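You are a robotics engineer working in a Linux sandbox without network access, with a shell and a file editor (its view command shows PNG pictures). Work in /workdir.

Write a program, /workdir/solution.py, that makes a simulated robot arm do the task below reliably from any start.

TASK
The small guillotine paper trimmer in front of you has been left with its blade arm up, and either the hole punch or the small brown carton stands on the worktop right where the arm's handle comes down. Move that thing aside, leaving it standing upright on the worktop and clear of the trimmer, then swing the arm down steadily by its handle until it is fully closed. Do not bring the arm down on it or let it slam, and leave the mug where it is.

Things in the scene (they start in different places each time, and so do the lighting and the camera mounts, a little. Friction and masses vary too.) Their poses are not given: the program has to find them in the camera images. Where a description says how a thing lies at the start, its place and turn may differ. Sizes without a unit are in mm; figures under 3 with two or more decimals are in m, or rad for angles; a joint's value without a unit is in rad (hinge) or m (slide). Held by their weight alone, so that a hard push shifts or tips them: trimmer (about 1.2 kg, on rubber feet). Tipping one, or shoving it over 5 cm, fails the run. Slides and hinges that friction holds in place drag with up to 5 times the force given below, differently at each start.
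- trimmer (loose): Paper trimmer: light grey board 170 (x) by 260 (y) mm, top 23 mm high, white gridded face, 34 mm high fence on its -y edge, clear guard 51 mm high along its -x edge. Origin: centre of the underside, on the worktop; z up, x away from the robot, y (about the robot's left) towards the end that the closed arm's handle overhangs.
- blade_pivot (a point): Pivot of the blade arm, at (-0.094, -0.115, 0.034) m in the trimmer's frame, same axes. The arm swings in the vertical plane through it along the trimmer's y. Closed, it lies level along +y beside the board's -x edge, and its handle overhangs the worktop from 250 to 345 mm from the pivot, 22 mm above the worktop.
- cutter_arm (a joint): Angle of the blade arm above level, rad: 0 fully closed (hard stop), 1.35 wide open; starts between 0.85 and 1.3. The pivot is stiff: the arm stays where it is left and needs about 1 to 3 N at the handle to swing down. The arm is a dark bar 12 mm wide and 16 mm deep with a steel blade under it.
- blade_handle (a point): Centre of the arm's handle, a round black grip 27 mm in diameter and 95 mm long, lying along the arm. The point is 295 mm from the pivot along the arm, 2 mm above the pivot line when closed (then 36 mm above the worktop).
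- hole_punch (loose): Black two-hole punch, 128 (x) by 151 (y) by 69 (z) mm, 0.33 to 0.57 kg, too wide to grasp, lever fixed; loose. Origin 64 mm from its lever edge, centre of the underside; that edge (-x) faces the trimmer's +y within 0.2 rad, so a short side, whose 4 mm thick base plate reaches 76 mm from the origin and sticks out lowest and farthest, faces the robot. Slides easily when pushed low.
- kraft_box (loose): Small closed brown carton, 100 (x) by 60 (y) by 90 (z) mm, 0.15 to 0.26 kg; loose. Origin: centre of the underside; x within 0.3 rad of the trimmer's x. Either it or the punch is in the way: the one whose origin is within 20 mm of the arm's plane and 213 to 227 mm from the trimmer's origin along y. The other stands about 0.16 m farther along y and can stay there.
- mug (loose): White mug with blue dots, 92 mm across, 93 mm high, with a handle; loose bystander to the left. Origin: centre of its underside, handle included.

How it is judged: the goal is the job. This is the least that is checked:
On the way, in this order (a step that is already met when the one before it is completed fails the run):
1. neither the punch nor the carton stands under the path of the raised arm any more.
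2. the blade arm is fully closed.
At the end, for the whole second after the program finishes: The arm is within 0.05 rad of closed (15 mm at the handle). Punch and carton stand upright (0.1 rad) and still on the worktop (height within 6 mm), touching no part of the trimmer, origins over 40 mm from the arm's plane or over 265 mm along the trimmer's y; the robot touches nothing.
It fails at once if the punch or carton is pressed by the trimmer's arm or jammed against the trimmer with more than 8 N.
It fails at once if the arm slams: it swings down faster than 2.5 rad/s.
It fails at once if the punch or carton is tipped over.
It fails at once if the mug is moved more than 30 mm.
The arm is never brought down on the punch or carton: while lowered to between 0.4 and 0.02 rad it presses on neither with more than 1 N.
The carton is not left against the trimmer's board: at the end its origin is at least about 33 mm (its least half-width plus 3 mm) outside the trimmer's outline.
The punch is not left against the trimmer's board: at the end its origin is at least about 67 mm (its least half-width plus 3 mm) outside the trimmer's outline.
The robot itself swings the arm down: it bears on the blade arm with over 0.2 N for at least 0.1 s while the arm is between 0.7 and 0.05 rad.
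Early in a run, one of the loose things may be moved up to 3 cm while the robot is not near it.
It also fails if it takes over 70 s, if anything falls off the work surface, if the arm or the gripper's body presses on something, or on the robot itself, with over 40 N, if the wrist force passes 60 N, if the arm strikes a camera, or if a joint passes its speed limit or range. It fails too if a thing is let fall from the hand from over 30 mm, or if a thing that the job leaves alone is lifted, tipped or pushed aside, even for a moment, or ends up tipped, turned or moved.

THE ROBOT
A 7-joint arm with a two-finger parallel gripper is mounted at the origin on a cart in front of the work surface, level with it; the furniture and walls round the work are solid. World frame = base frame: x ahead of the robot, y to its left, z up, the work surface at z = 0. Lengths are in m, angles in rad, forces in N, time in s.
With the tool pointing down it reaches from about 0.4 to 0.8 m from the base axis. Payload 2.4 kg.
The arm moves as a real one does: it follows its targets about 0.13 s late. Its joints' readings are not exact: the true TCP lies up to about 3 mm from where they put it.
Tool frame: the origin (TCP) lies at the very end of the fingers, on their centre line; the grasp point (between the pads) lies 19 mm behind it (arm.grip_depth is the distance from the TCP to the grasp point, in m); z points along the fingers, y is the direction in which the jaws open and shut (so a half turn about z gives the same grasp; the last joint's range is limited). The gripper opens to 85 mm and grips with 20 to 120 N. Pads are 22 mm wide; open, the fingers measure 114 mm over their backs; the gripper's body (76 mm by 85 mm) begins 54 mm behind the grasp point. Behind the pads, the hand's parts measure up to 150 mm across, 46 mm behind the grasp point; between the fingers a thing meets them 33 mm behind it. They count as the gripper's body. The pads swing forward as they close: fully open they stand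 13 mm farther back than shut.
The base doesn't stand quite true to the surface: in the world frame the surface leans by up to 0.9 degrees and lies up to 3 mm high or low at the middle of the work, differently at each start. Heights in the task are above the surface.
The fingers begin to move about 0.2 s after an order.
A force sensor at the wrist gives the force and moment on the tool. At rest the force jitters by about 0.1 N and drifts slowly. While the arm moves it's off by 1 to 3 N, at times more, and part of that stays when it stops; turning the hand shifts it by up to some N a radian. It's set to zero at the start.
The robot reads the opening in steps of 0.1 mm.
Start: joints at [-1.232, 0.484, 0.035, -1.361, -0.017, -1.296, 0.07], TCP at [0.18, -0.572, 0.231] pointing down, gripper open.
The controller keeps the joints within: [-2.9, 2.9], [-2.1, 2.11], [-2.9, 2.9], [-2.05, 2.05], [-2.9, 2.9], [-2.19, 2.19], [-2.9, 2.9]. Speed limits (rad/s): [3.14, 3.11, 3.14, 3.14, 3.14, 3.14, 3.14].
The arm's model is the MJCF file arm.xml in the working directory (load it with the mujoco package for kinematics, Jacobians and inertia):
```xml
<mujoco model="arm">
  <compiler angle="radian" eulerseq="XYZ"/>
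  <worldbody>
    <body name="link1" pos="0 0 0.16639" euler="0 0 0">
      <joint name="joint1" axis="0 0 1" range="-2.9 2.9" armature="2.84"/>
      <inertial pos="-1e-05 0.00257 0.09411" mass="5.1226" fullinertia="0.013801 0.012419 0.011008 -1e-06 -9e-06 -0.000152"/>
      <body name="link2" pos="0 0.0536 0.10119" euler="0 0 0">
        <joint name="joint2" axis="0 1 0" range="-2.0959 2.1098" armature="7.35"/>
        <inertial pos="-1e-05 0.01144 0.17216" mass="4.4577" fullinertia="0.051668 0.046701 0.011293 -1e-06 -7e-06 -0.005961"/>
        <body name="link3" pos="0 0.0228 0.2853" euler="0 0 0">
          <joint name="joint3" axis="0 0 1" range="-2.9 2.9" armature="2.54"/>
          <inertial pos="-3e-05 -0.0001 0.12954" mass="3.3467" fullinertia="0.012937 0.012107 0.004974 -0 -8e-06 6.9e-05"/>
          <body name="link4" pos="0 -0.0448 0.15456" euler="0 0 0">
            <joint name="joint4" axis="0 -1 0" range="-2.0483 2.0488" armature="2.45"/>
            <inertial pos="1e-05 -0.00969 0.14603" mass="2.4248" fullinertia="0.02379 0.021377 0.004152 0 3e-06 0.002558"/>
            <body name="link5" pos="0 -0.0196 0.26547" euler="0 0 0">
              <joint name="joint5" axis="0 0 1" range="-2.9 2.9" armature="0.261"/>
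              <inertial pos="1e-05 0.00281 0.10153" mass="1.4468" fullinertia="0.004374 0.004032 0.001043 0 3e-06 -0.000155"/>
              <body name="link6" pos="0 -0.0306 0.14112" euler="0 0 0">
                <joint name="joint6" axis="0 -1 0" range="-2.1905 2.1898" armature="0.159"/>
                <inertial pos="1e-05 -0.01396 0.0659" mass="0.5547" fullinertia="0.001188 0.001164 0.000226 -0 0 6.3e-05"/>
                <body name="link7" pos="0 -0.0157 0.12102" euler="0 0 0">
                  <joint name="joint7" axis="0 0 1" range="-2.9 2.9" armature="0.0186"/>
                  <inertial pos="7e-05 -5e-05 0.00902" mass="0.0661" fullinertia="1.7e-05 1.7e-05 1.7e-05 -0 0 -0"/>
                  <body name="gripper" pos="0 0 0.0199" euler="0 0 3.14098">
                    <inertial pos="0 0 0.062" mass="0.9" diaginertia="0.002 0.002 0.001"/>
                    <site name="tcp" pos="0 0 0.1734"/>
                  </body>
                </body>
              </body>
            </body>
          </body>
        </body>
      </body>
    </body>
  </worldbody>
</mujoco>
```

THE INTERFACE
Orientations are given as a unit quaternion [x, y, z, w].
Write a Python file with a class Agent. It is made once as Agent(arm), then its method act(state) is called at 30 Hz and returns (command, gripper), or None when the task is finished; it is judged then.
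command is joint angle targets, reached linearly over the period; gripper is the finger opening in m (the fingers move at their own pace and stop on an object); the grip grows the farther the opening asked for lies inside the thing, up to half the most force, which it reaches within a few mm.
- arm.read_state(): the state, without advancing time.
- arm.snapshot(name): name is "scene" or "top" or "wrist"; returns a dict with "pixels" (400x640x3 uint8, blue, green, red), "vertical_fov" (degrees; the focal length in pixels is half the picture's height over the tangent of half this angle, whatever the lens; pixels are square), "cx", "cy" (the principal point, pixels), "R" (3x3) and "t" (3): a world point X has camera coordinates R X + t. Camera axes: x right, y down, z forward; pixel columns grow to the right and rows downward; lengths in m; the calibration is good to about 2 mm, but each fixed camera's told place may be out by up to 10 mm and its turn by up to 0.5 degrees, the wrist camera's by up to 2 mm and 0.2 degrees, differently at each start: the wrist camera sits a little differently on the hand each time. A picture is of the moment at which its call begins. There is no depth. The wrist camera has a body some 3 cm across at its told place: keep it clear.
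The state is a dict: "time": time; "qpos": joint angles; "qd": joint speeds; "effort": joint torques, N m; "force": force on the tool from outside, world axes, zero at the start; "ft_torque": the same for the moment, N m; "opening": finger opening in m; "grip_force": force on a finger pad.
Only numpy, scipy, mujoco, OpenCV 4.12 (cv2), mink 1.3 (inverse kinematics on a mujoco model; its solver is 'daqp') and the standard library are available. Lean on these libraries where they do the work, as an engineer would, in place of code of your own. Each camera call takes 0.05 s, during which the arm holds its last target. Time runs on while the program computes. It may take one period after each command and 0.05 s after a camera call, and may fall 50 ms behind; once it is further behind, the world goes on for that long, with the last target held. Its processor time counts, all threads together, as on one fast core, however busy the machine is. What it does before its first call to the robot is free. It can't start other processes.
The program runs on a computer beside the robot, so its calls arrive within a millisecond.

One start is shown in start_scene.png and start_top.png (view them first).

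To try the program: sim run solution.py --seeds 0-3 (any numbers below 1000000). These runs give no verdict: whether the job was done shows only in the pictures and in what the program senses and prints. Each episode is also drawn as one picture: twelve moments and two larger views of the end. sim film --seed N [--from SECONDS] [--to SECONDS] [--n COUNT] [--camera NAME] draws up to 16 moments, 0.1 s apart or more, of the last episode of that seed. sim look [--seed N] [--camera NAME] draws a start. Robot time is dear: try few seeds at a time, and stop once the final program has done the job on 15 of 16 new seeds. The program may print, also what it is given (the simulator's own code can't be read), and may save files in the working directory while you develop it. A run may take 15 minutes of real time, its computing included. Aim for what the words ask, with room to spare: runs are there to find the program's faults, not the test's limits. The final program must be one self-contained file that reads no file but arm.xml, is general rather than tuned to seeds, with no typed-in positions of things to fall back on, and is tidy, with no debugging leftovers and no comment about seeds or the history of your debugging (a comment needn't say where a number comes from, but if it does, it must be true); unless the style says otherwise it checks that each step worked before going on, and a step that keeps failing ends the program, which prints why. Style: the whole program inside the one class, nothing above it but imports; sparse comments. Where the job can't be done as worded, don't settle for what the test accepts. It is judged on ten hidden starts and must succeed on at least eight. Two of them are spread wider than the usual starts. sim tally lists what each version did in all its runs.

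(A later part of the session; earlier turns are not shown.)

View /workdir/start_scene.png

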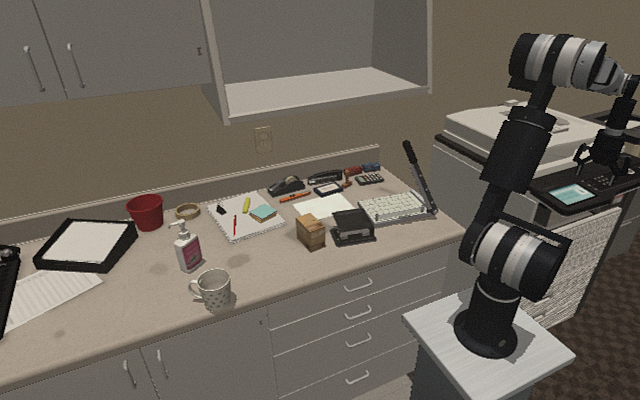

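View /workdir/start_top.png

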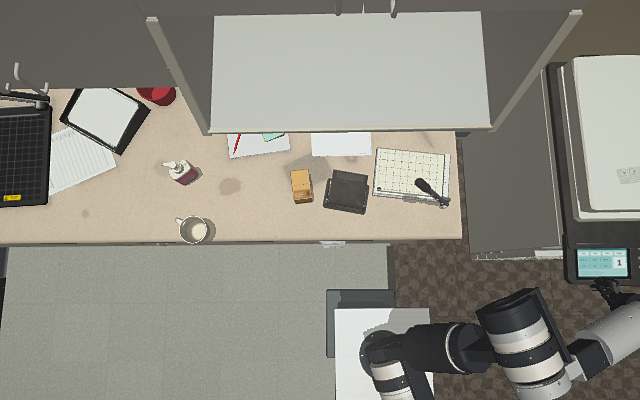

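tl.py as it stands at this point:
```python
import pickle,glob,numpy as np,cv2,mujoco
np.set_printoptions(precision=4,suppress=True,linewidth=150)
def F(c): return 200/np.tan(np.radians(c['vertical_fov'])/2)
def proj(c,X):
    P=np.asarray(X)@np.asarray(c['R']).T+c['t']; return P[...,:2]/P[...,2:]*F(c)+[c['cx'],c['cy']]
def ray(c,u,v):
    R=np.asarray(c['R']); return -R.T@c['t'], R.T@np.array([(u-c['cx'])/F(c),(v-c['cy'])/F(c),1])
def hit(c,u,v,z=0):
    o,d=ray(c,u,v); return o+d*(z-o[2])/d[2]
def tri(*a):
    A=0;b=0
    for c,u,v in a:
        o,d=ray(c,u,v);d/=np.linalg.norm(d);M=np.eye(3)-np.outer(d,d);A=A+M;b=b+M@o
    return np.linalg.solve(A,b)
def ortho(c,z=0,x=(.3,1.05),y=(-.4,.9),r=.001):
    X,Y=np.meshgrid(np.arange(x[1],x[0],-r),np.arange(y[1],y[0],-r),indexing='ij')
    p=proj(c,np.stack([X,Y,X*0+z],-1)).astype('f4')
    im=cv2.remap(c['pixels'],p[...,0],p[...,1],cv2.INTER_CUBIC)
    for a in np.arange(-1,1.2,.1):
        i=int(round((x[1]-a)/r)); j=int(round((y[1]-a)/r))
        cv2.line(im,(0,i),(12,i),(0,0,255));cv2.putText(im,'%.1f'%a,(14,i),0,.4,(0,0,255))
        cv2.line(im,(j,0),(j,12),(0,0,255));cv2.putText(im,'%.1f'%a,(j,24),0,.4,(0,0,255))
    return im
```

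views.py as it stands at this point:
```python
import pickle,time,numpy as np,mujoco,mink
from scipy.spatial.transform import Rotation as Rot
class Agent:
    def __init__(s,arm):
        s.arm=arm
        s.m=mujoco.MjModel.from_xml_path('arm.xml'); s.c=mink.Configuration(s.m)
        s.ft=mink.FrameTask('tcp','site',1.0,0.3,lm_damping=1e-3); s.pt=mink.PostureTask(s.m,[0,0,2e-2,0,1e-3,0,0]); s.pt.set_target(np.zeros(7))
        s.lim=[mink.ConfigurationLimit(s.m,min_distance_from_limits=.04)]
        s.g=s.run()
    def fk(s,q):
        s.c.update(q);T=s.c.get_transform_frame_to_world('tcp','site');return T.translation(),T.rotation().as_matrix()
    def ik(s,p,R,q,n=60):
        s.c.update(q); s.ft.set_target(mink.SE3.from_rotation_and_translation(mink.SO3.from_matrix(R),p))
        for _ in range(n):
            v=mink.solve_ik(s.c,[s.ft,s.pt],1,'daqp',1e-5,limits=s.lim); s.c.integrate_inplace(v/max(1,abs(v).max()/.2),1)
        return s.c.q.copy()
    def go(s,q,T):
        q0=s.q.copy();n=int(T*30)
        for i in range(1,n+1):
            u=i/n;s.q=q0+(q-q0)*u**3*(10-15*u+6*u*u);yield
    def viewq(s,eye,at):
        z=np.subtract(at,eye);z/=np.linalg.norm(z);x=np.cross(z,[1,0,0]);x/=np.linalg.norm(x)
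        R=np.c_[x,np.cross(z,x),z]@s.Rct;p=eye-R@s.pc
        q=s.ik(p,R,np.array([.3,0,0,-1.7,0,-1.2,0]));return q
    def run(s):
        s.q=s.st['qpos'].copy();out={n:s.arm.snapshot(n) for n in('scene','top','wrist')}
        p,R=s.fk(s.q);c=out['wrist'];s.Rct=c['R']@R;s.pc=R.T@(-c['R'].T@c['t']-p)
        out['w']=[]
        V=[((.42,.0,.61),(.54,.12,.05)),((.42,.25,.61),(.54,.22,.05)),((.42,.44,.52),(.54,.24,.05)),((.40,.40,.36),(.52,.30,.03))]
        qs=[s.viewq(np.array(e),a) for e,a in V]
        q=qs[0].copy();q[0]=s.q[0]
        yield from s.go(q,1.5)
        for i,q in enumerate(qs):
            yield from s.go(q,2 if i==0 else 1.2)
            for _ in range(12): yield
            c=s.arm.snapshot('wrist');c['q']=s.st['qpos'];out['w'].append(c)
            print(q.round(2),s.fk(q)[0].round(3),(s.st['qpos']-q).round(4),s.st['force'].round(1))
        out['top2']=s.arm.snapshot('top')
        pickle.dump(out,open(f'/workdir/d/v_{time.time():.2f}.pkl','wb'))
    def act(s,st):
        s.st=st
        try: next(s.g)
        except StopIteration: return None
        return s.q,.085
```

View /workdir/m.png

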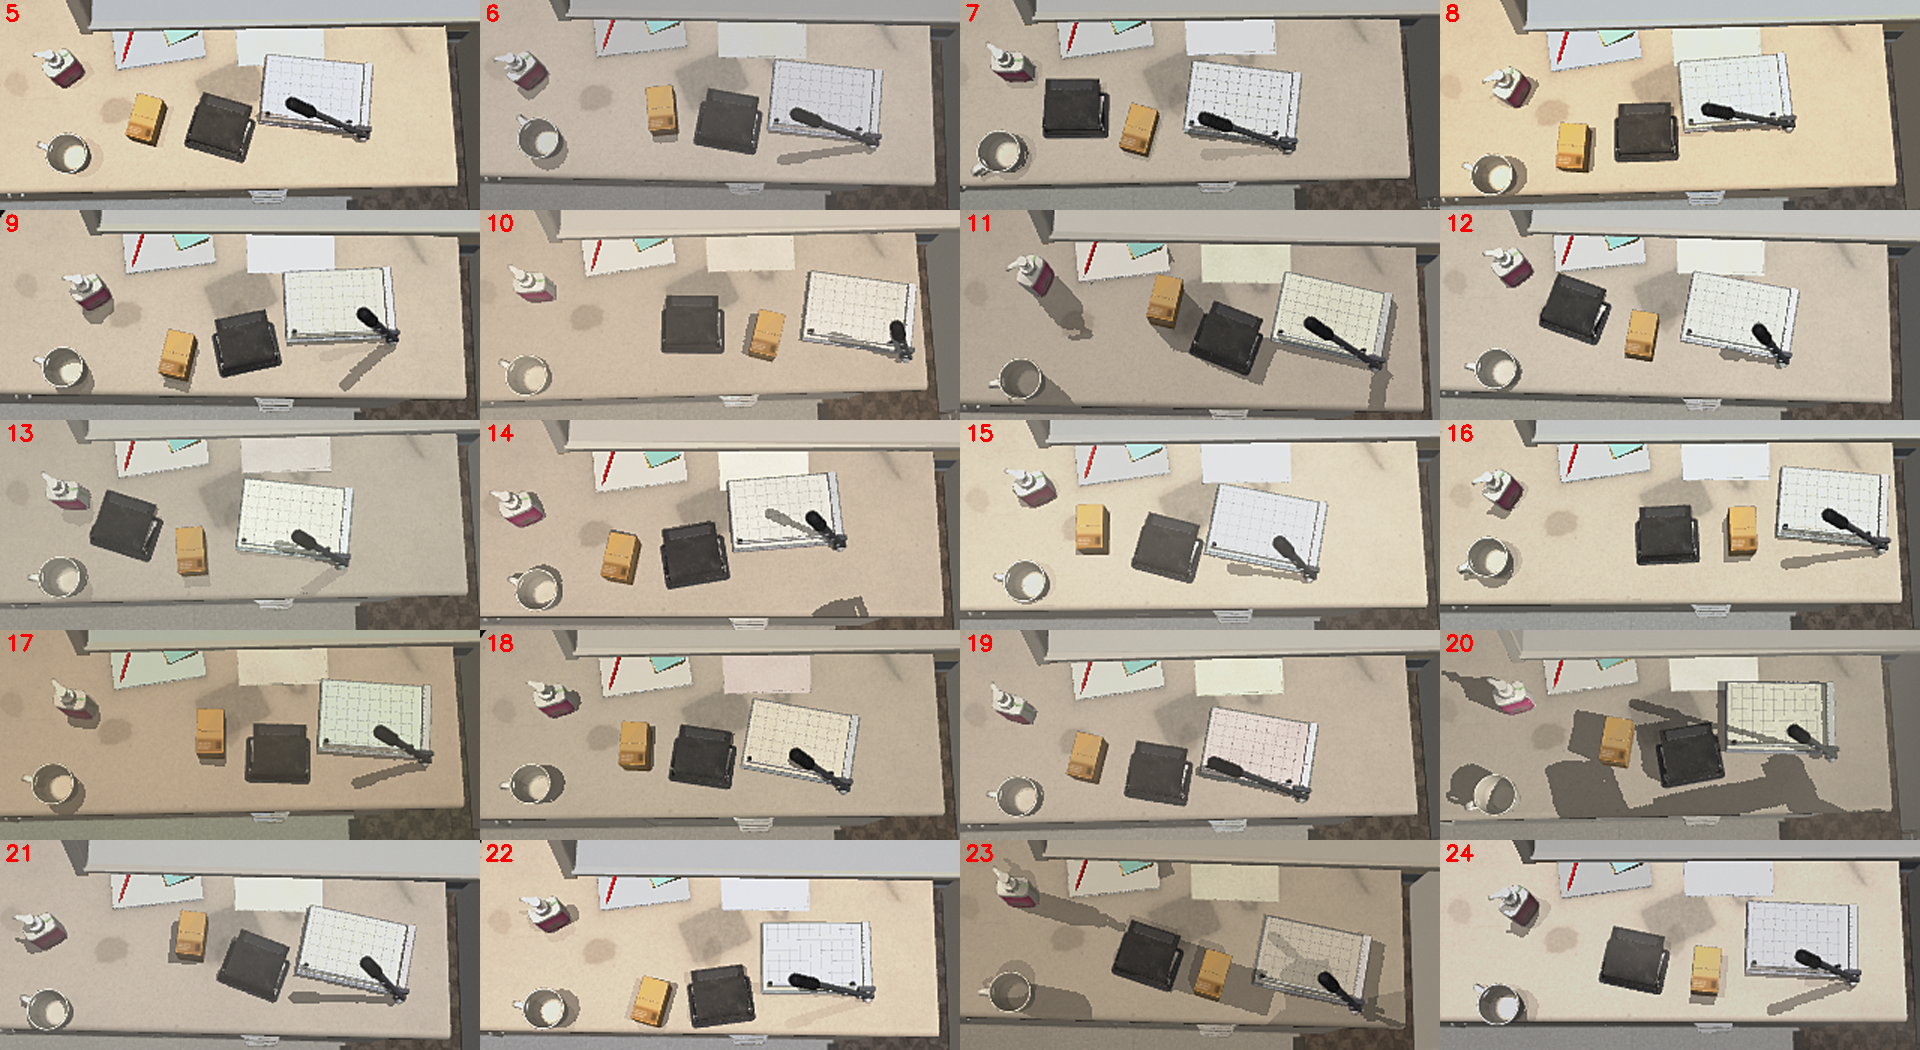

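```bash
cd /workdir; sed -i 's/((.40,.40,.36),(.52,.30,.03))\]/((.38,.40,.38),(.52,.28,.03))]/' views.py; mv d/v_1799224041.45.pkl d/s4.pkl; for s in 5 8 11 13 17 20 23; do sim run views.py --seeds $s | grep -E "seed|peaks"; mv d/v_*.pkl d/s$s.pkl; done; python -c "
from tl import *
cv2.imwrite('m.png',np.vstack([np.hstack([pickle.load(open(f'd/s{s}.pkl','rb'))['w'][i]['pixels'] for i in (0,1,3)]) for s in (5,11,17,20,23)]))"
```

View /workdir/m.png

```text
seed 5: ran (10.4 s)
  peaks (forces smoothed over 0.04 s; joint_speed as a share of its limit): {'wrist_N': 1.0, 'joint_speed': 0.42}
seed 5 drawn, picture: /workdir/pics/film_4_5.png
seed 8: ran (10.4 s)
  peaks (forces smoothed over 0.04 s; joint_speed as a share of its limit): {'wrist_N': 0.99, 'joint_speed': 0.42}
seed 8 drawn, picture: /workdir/pics/film_5_8.png
seed 11: ran (10.4 s)
  peaks (forces smoothed over 0.04 s; joint_speed as a share of its limit): {'wrist_N': 0.99, 'joint_speed': 0.42}
seed 11 drawn, picture: /workdir/pics/film_6_11.png
seed 13: ran (10.4 s)
  peaks (forces smoothed over 0.04 s; joint_speed as a share of its limit): {'wrist_N': 0.99, 'joint_speed': 0.42}
seed 13 drawn, picture: /workdir/pics/film_7_13.png
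seed 17: ran (10.4 s)
  peaks (forces smoothed over 0.04 s; joint_speed as a share of its limit): {'wrist_N': 0.99, 'joint_speed': 0.42}
seed 17 drawn, picture: /workdir/pics/film_8_17.png
seed 20: ran (10.4 s)
  peaks (forces smoothed over 0.04 s; joint_speed as a share of its limit): {'wrist_N': 0.99, 'joint_speed': 0.42}
seed 20 drawn, picture: /workdir/pics/film_9_20.png
seed 23: ran (10.4 s)
  peaks (forces smoothed over 0.04 s; joint_speed as a share of its limit): {'wrist_N': 0.99, 'joint_speed': 0.42}
seed 23 drawn, picture: /workdir/pics/film_10_23.png
```

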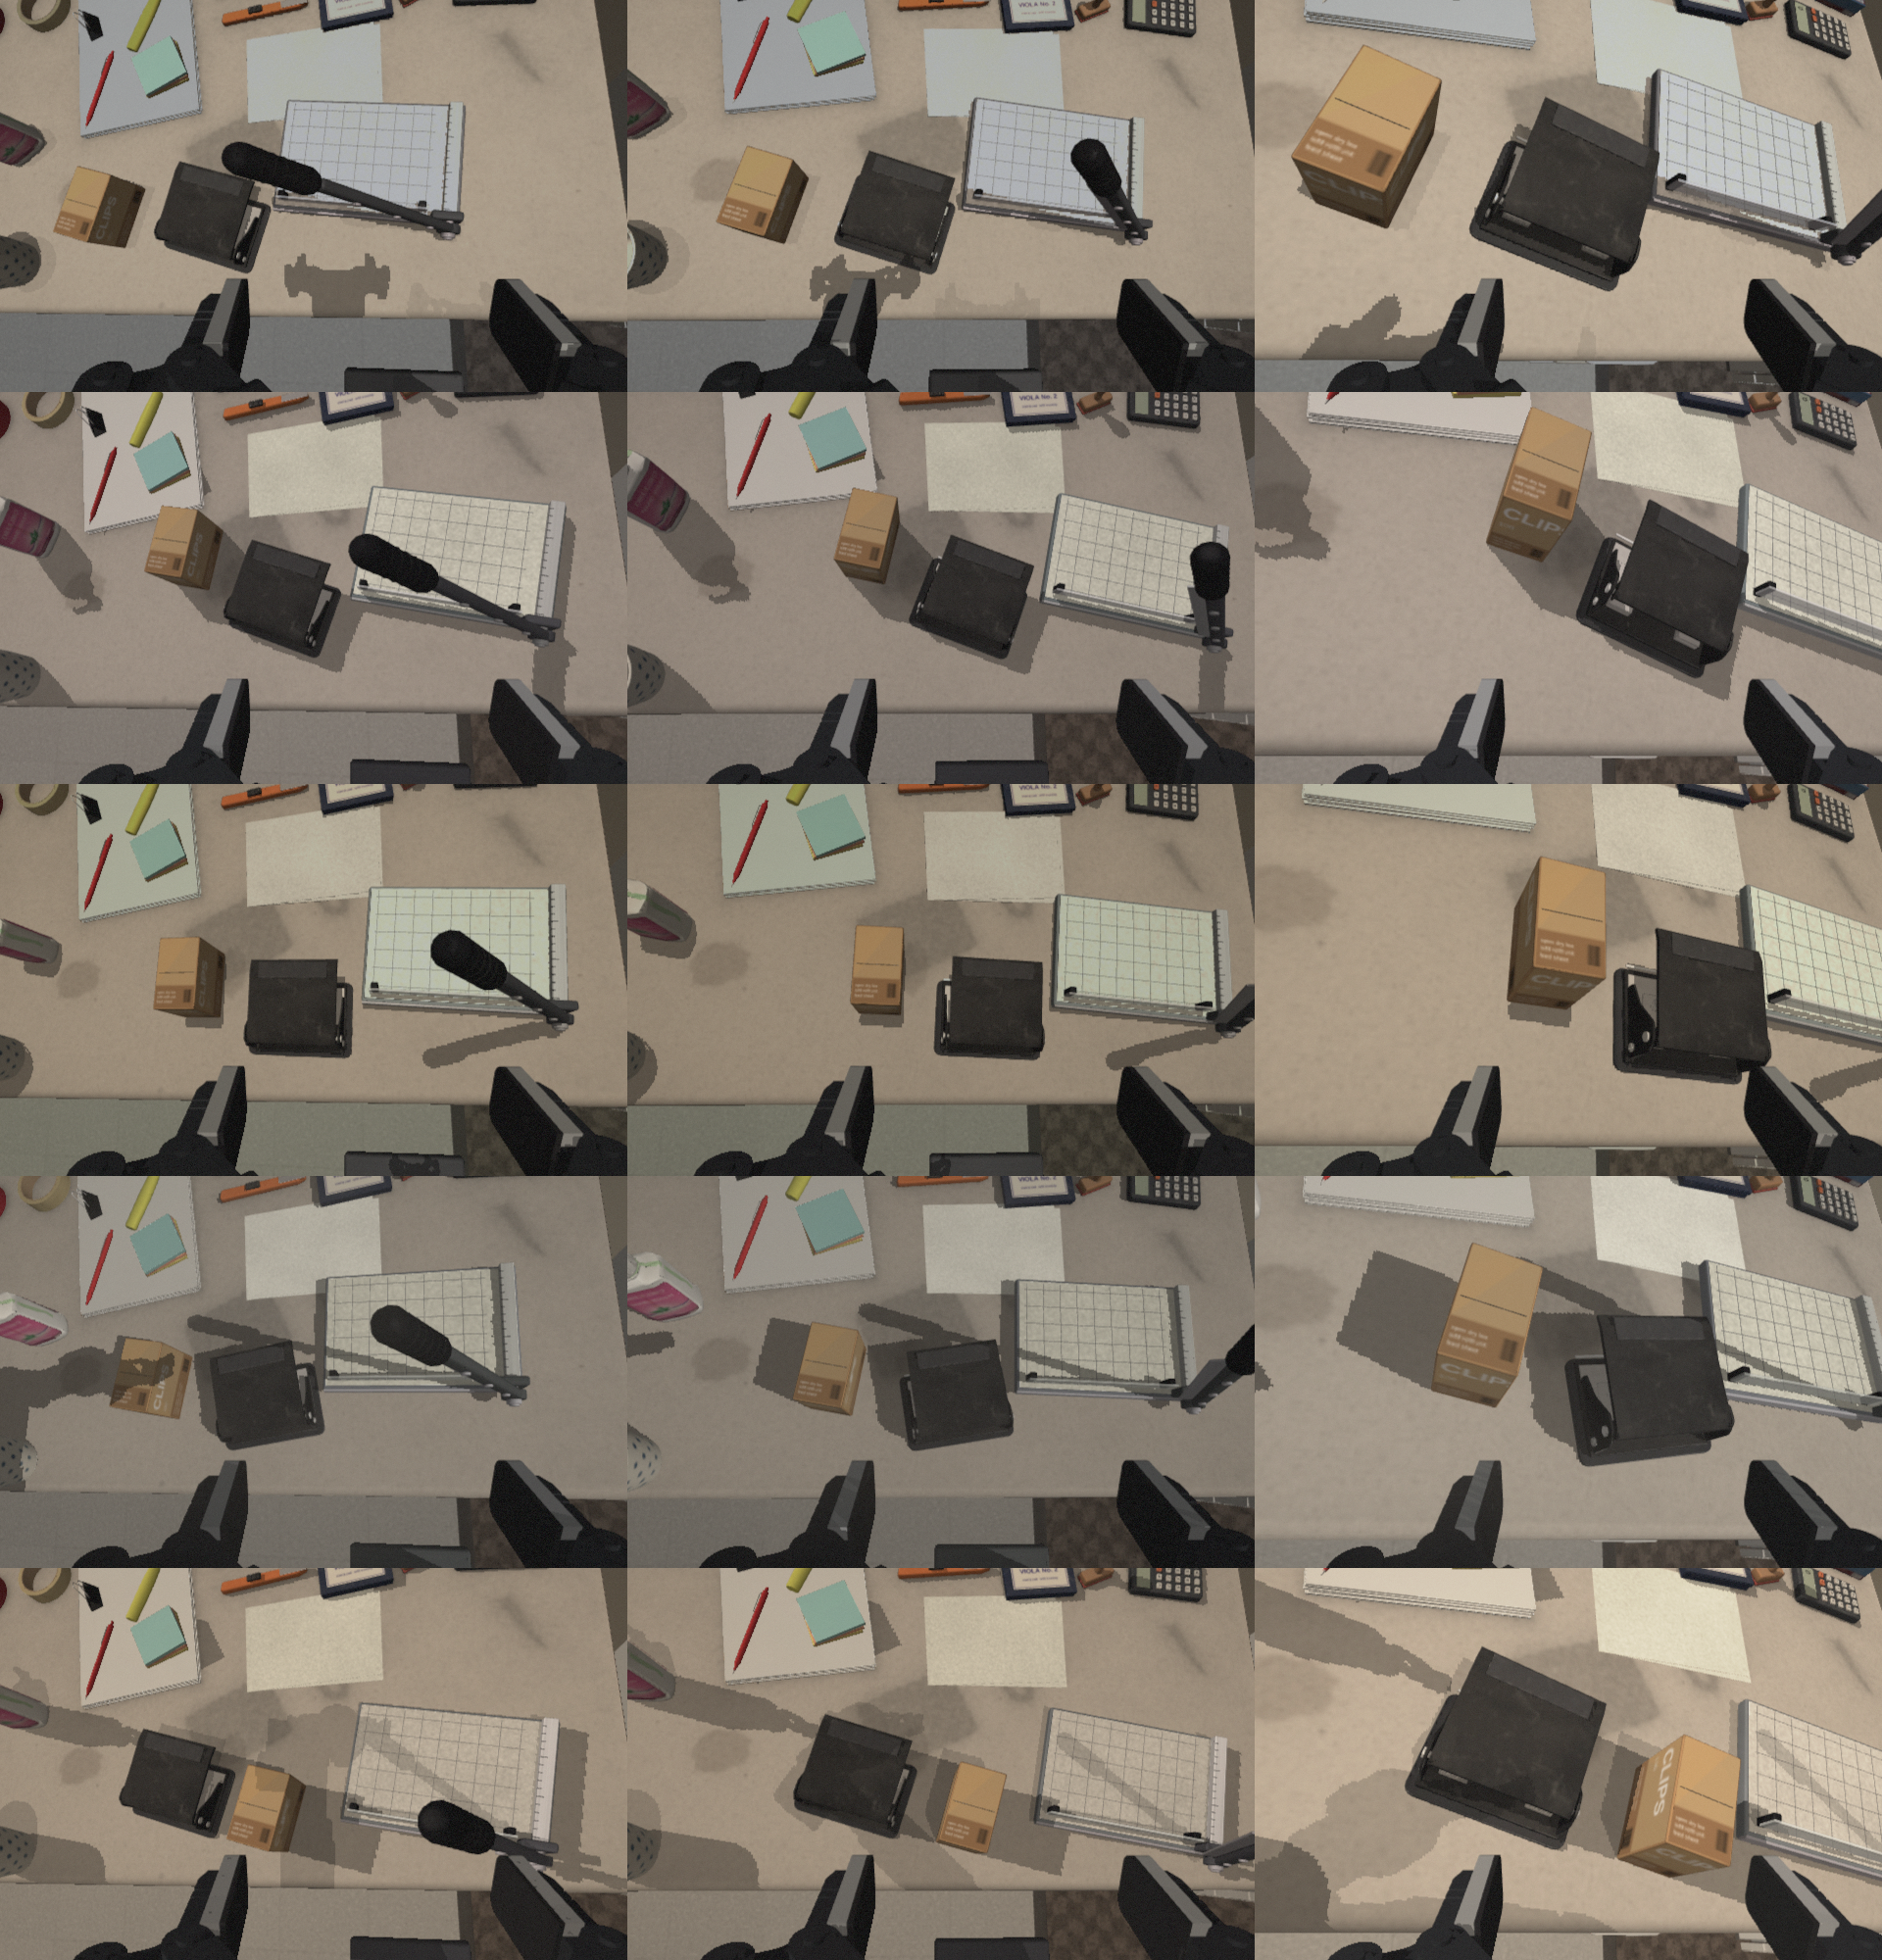

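```bash
cd /workdir; python -c "
from tl import *
def z(s,i,u,v,w=240,h=200,k=4):
    a=pickle.load(open(f'd/s{s}.pkl','rb'))['w'][i]['pixels'][v:v+h,u:u+w]
    a=(255*(a/255.)**.55).astype('u1');a=cv2.resize(a,None,fx=k,fy=k,interpolation=cv2.INTER_CUBIC)
    for x in range(0,w,20): cv2.putText(a,str(u+x),(x*k,12),0,.4,(0,0,255)); cv2.line(a,(x*k+2,12),(x*k+2,22),(0,0,255))
    for y in range(0,h,20): cv2.putText(a,str(v+y),(0,y*k),0,.4,(0,0,255)); cv2.line(a,(0,y*k+2),(20,y*k+2),(0,0,255))
    return a
cv2.imwrite('m.png',np.vstack([np.hstack([z(17,0,200,120),z(17,1,260,120)]),np.hstack([z(17,2,280,120),z(17,3,320,120)])]))
cv2.imwrite('m2.png',np.vstack([np.hstack([z(17,0,360,80),z(17,1,400,80)]),np.hstack([z(5,0,250,80),z(5,1,330,80)])]))
"
```

View /workdir/m.png

View /workdir/m2.png

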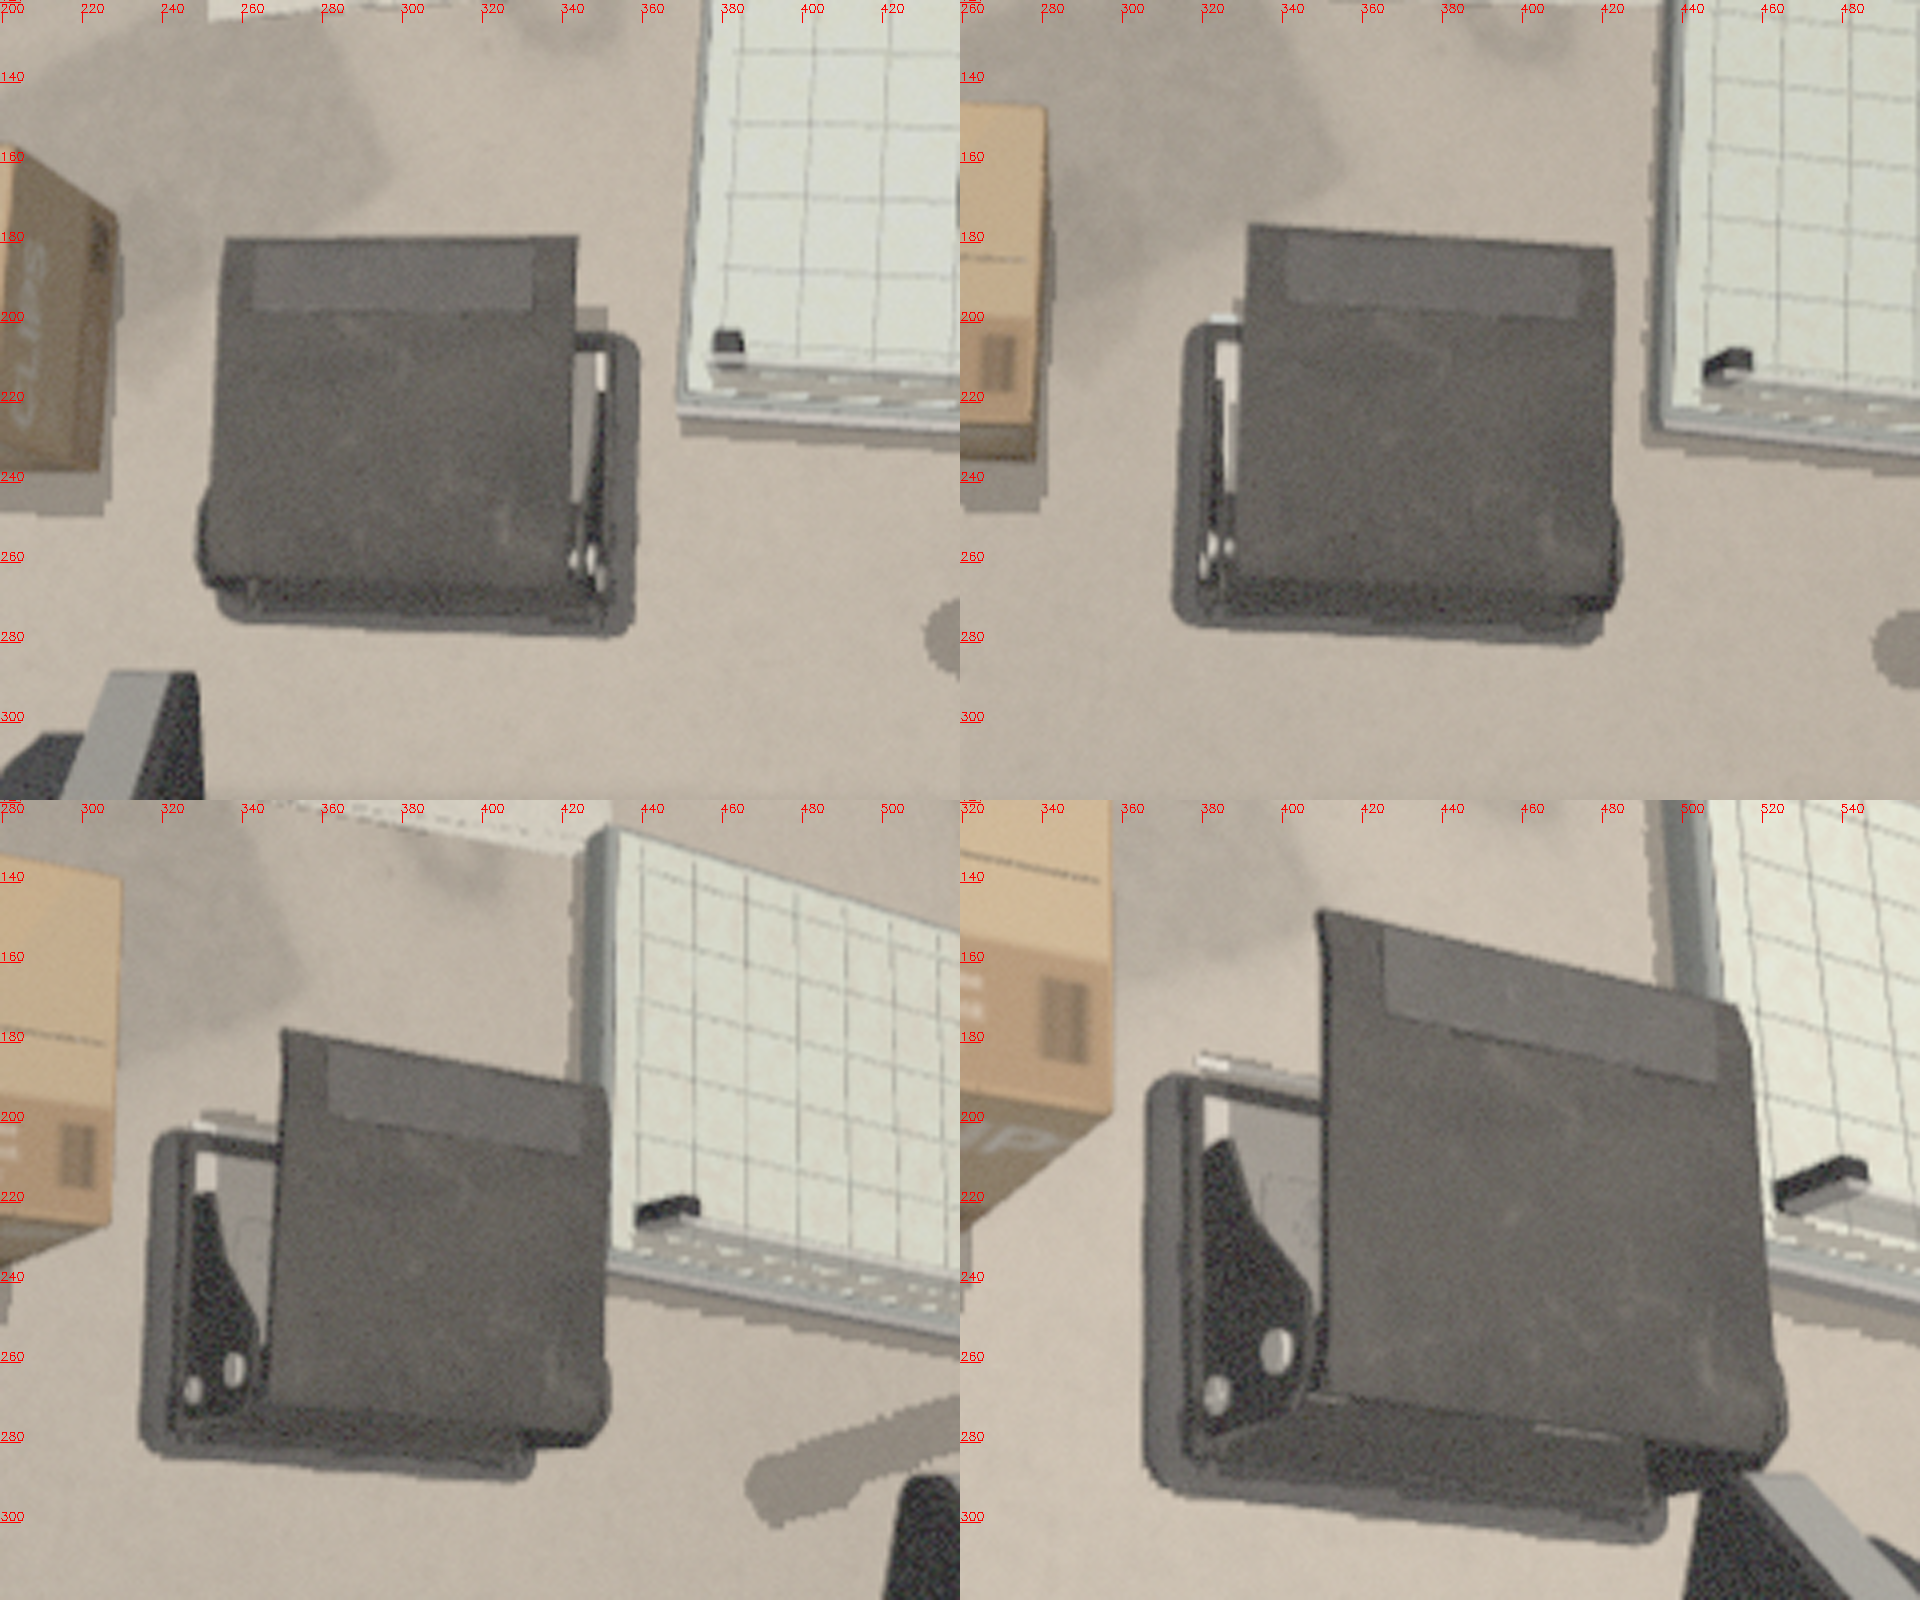

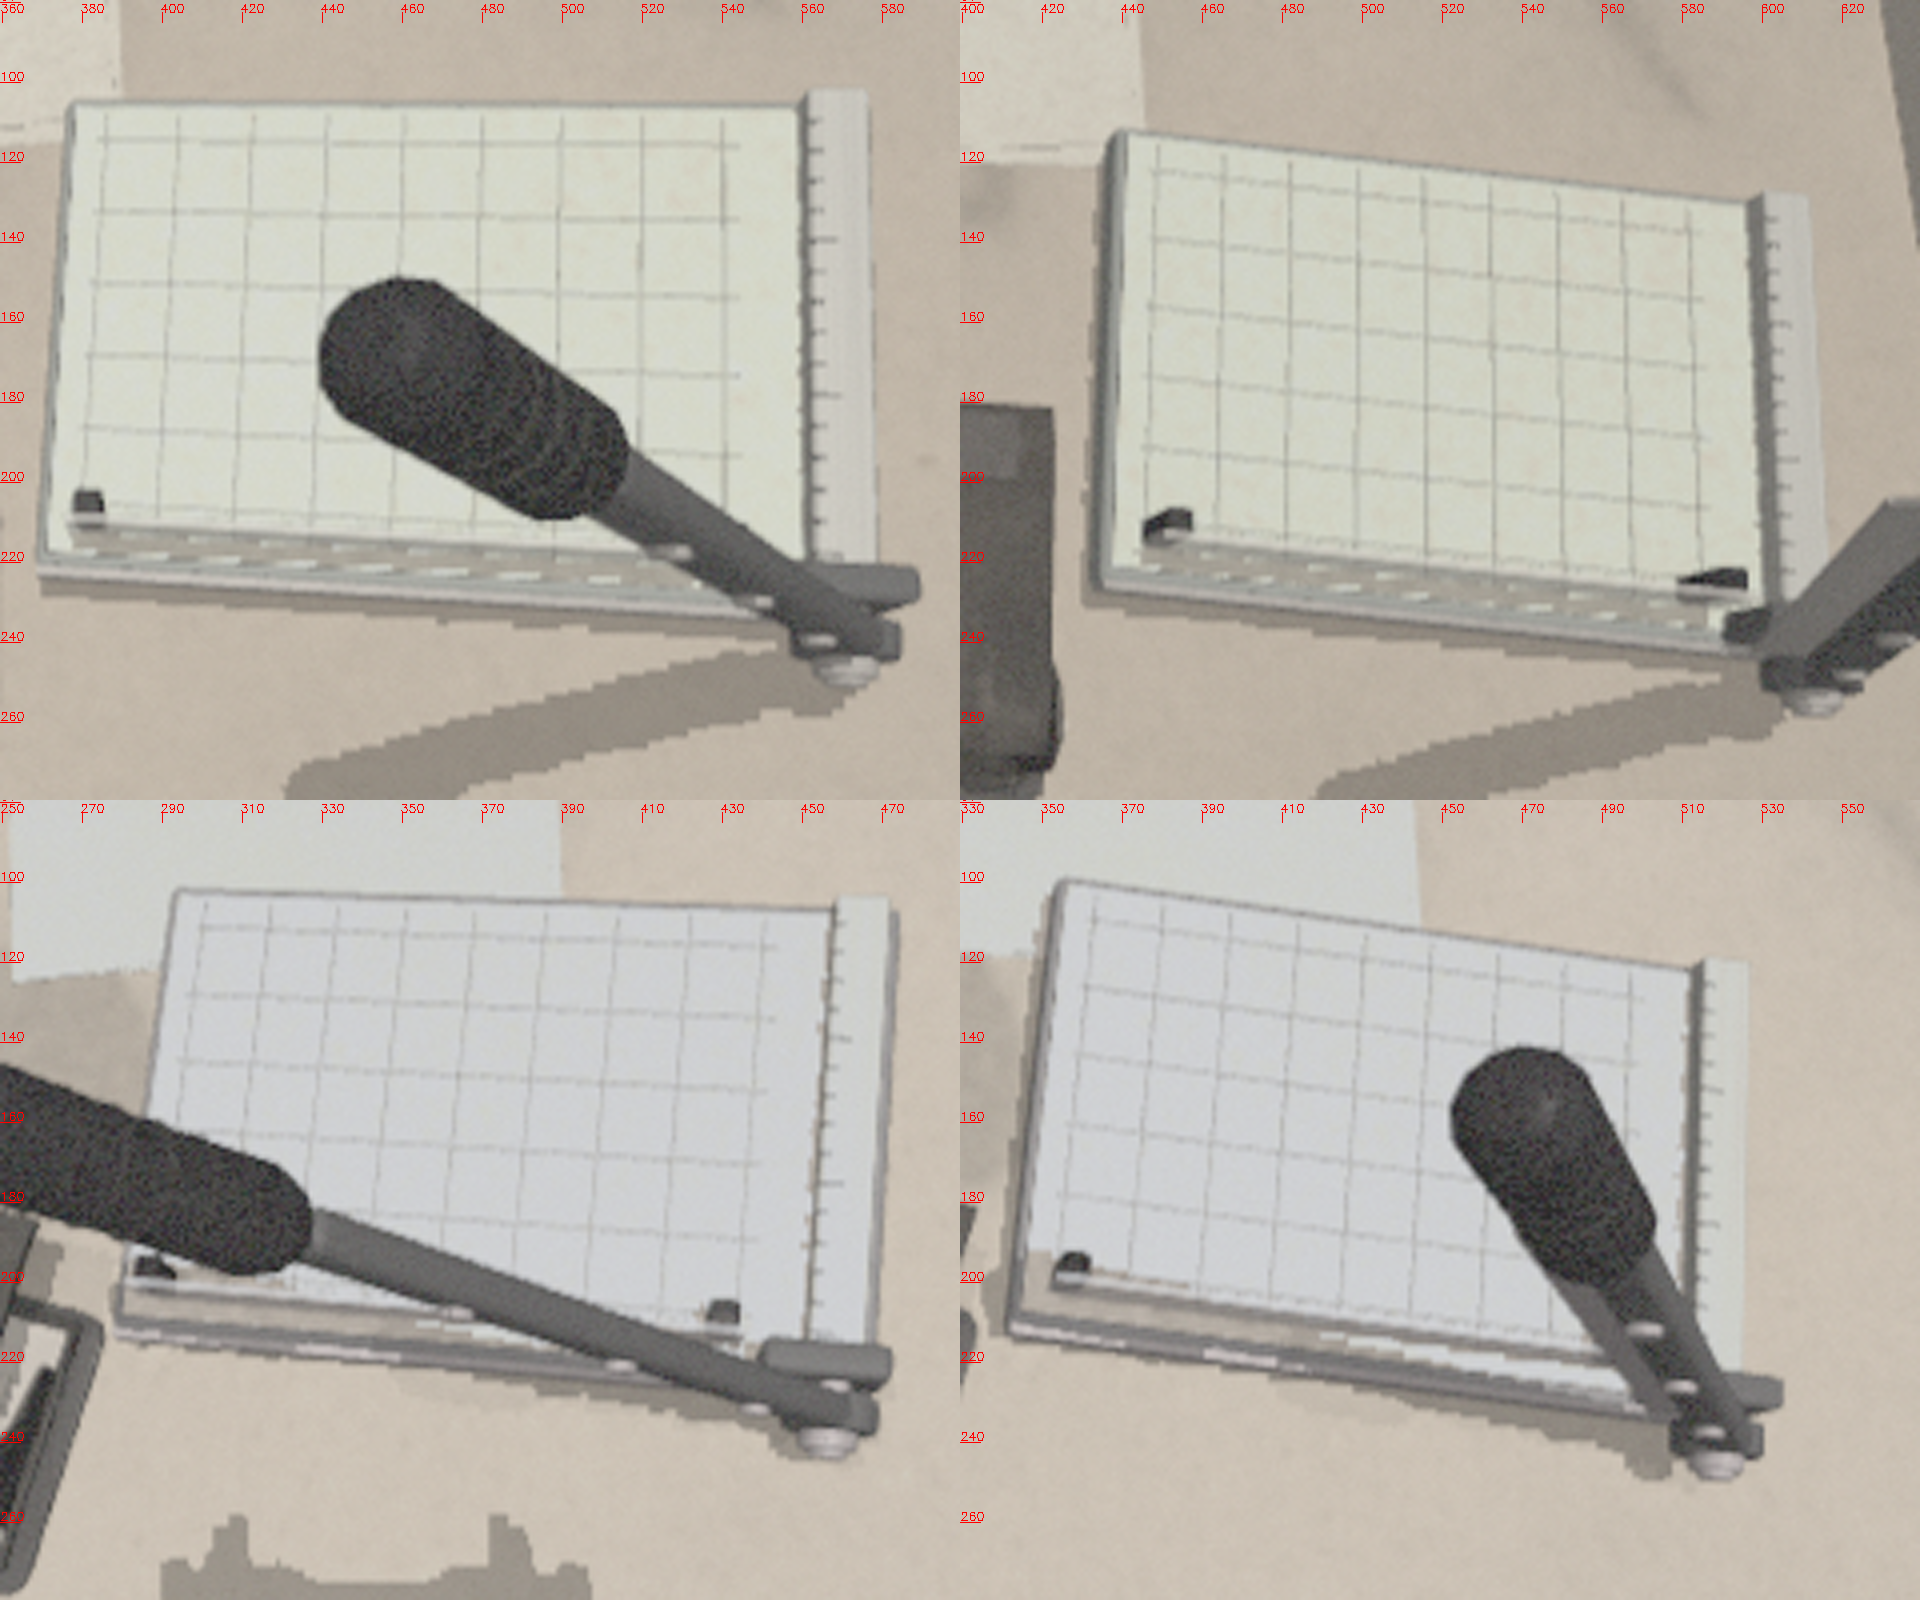

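```bash
cd /workdir; python -c "
from tl import *
w=pickle.load(open('d/s17.pkl','rb'))['w']
O=[(200,120,0,0),(260,120,960,0),(280,120,0,800),(320,120,960,800)]
def px(i,x,y,O=O): return (w[i],O[i][0]+(x-O[i][2]-1.5)/4,O[i][1]+(y-O[i][3]-1.5)/4)
def T(n,*a,O=O):
    v=[px(*b,O=O) for b in a];X=tri(*v);print(n,X,[ (proj(c,X)-(u,vv)).round(1).tolist() for c,u,vv in v])
T('lever L',(0,226,237),(1,1248,223),(2,283,1027),(3,1318,908))
T('lever R',(0,579,235),(1,1614,247),(2,605,1088),(3,1738,1004))
T('band L',(0,254,311),(1,1284,303),(2,328,1112),(3,1386,1012))
T('band R',(0,532,311),(1,1578,319),(2,579,1156),(3,1716,1083))
T('rivet',(1,1213,545),(2,234,1368),(3,1277,1350))
T('lever near L',(1,1232,570),(2,268,1403),(3,1322,1390))
T('base far L',(1,1186,323),(2,155,1126),(3,1146,1068))
T('base near L',(1,1171,626),(2,138,1453),(3,1142,1490))
T('base near R',(0,634,637),(1,1602,647),(2,535,1484),(3,1668,1547))
print(hit(*px(0,641,333),z=.002),hit(*px(0,634,637),z=.002),hit(*px(0,215,622),z=.002))
O2=[(360,80,0,0),(400,80,960,0)]
T('grid far L',(0,105,140),(1,1158,172),O=O2)
T('grid far R',(0,722,146),(1,1690,231),O=O2)
T('grid 4 L',(0,88,428),(1,1149,447),O=O2)
T('grid 4 R',(0,724,456),(1,1700,510),O=O2)
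T('face far L',(0,76,106),(1,1127,132),O=O2)
T('board near L',(0,37,575),(1,1100,588),O=O2)
T('fence far R',(0,866,90),(1,1808,196),O=O2)
T('fence far L',(0,808,90),(1,1763,191),O=O2)
T('knob',(0,847,670),(1,1812,703),O=O2)
"

```

```text
lever L [0.5757 0.1981 0.0642] [[0.0, 0.0], [-0.1, -0.2], [-0.0, 0.1], [0.1, 0.0]]
lever R [0.5693 0.0771 0.0637] [[-0.1, 0.2], [0.1, -0.1], [0.1, -0.1], [-0.2, 0.2]]
band L [0.5482 0.1863 0.0694] [[-0.4, -0.1], [0.7, -0.5], [-0.2, 0.5], [-0.3, 0.1]]
band R [0.5439 0.092  0.0674] [[0.1, 0.1], [-0.3, -0.1], [0.3, -0.1], [-0.0, 0.2]]
rivet [0.4722 0.2089 0.0493] [[0.0, -0.0], [0.1, 0.1], [-0.2, -0.1]]
lever near L [0.4622 0.2033 0.0585] [[0.2, 1.0], [-0.6, -0.6], [0.5, -0.7]]
base far L [0.5559 0.2152 0.0047] [[-0.2, -0.5], [-0.0, 0.2], [0.3, 0.5]]
base near L [0.4489 0.22   0.0014] [[0.1, -0.1], [-0.1, 0.4], [-0.1, -0.5]]
base near R [0.4418 0.0691 0.0014] [[-0.2, 0.4], [0.4, -0.1], [-0.1, -0.1], [-0.2, -0.2]]
[0.549 0.064 0.002] [0.4423 0.0688 0.002 ] [0.449 0.221 0.002]
grid far L [0.6689 0.022  0.0255] [[0.0, 0.3], [0.0, -0.3]]
grid far R [ 0.6504 -0.1775  0.0227] [[0.0, -0.2], [-0.0, 0.1]]
grid 4 L [0.5659 0.0314 0.0234] [[-0.0, -0.0], [-0.0, 0.0]]
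grid 4 R [ 0.546  -0.1681  0.0214] [[0.0, 0.3], [0.0, -0.3]]
face far L [0.6844 0.0319 0.0234] [[-0.0, -0.2], [-0.0, 0.2]]
board near L [0.5162 0.0505 0.0192] [[0.0, 0.0], [-0.0, -0.0]]
fence far R [ 0.6626 -0.2196  0.0294] [[-0.0, 0.1], [0.0, -0.1]]
fence far L [ 0.6643 -0.2028  0.0292] [[-0.0, 0.1], [0.0, -0.1]]
knob [ 0.4766 -0.1936  0.0289] [[0.0, 0.3], [-0.0, -0.2]]
```

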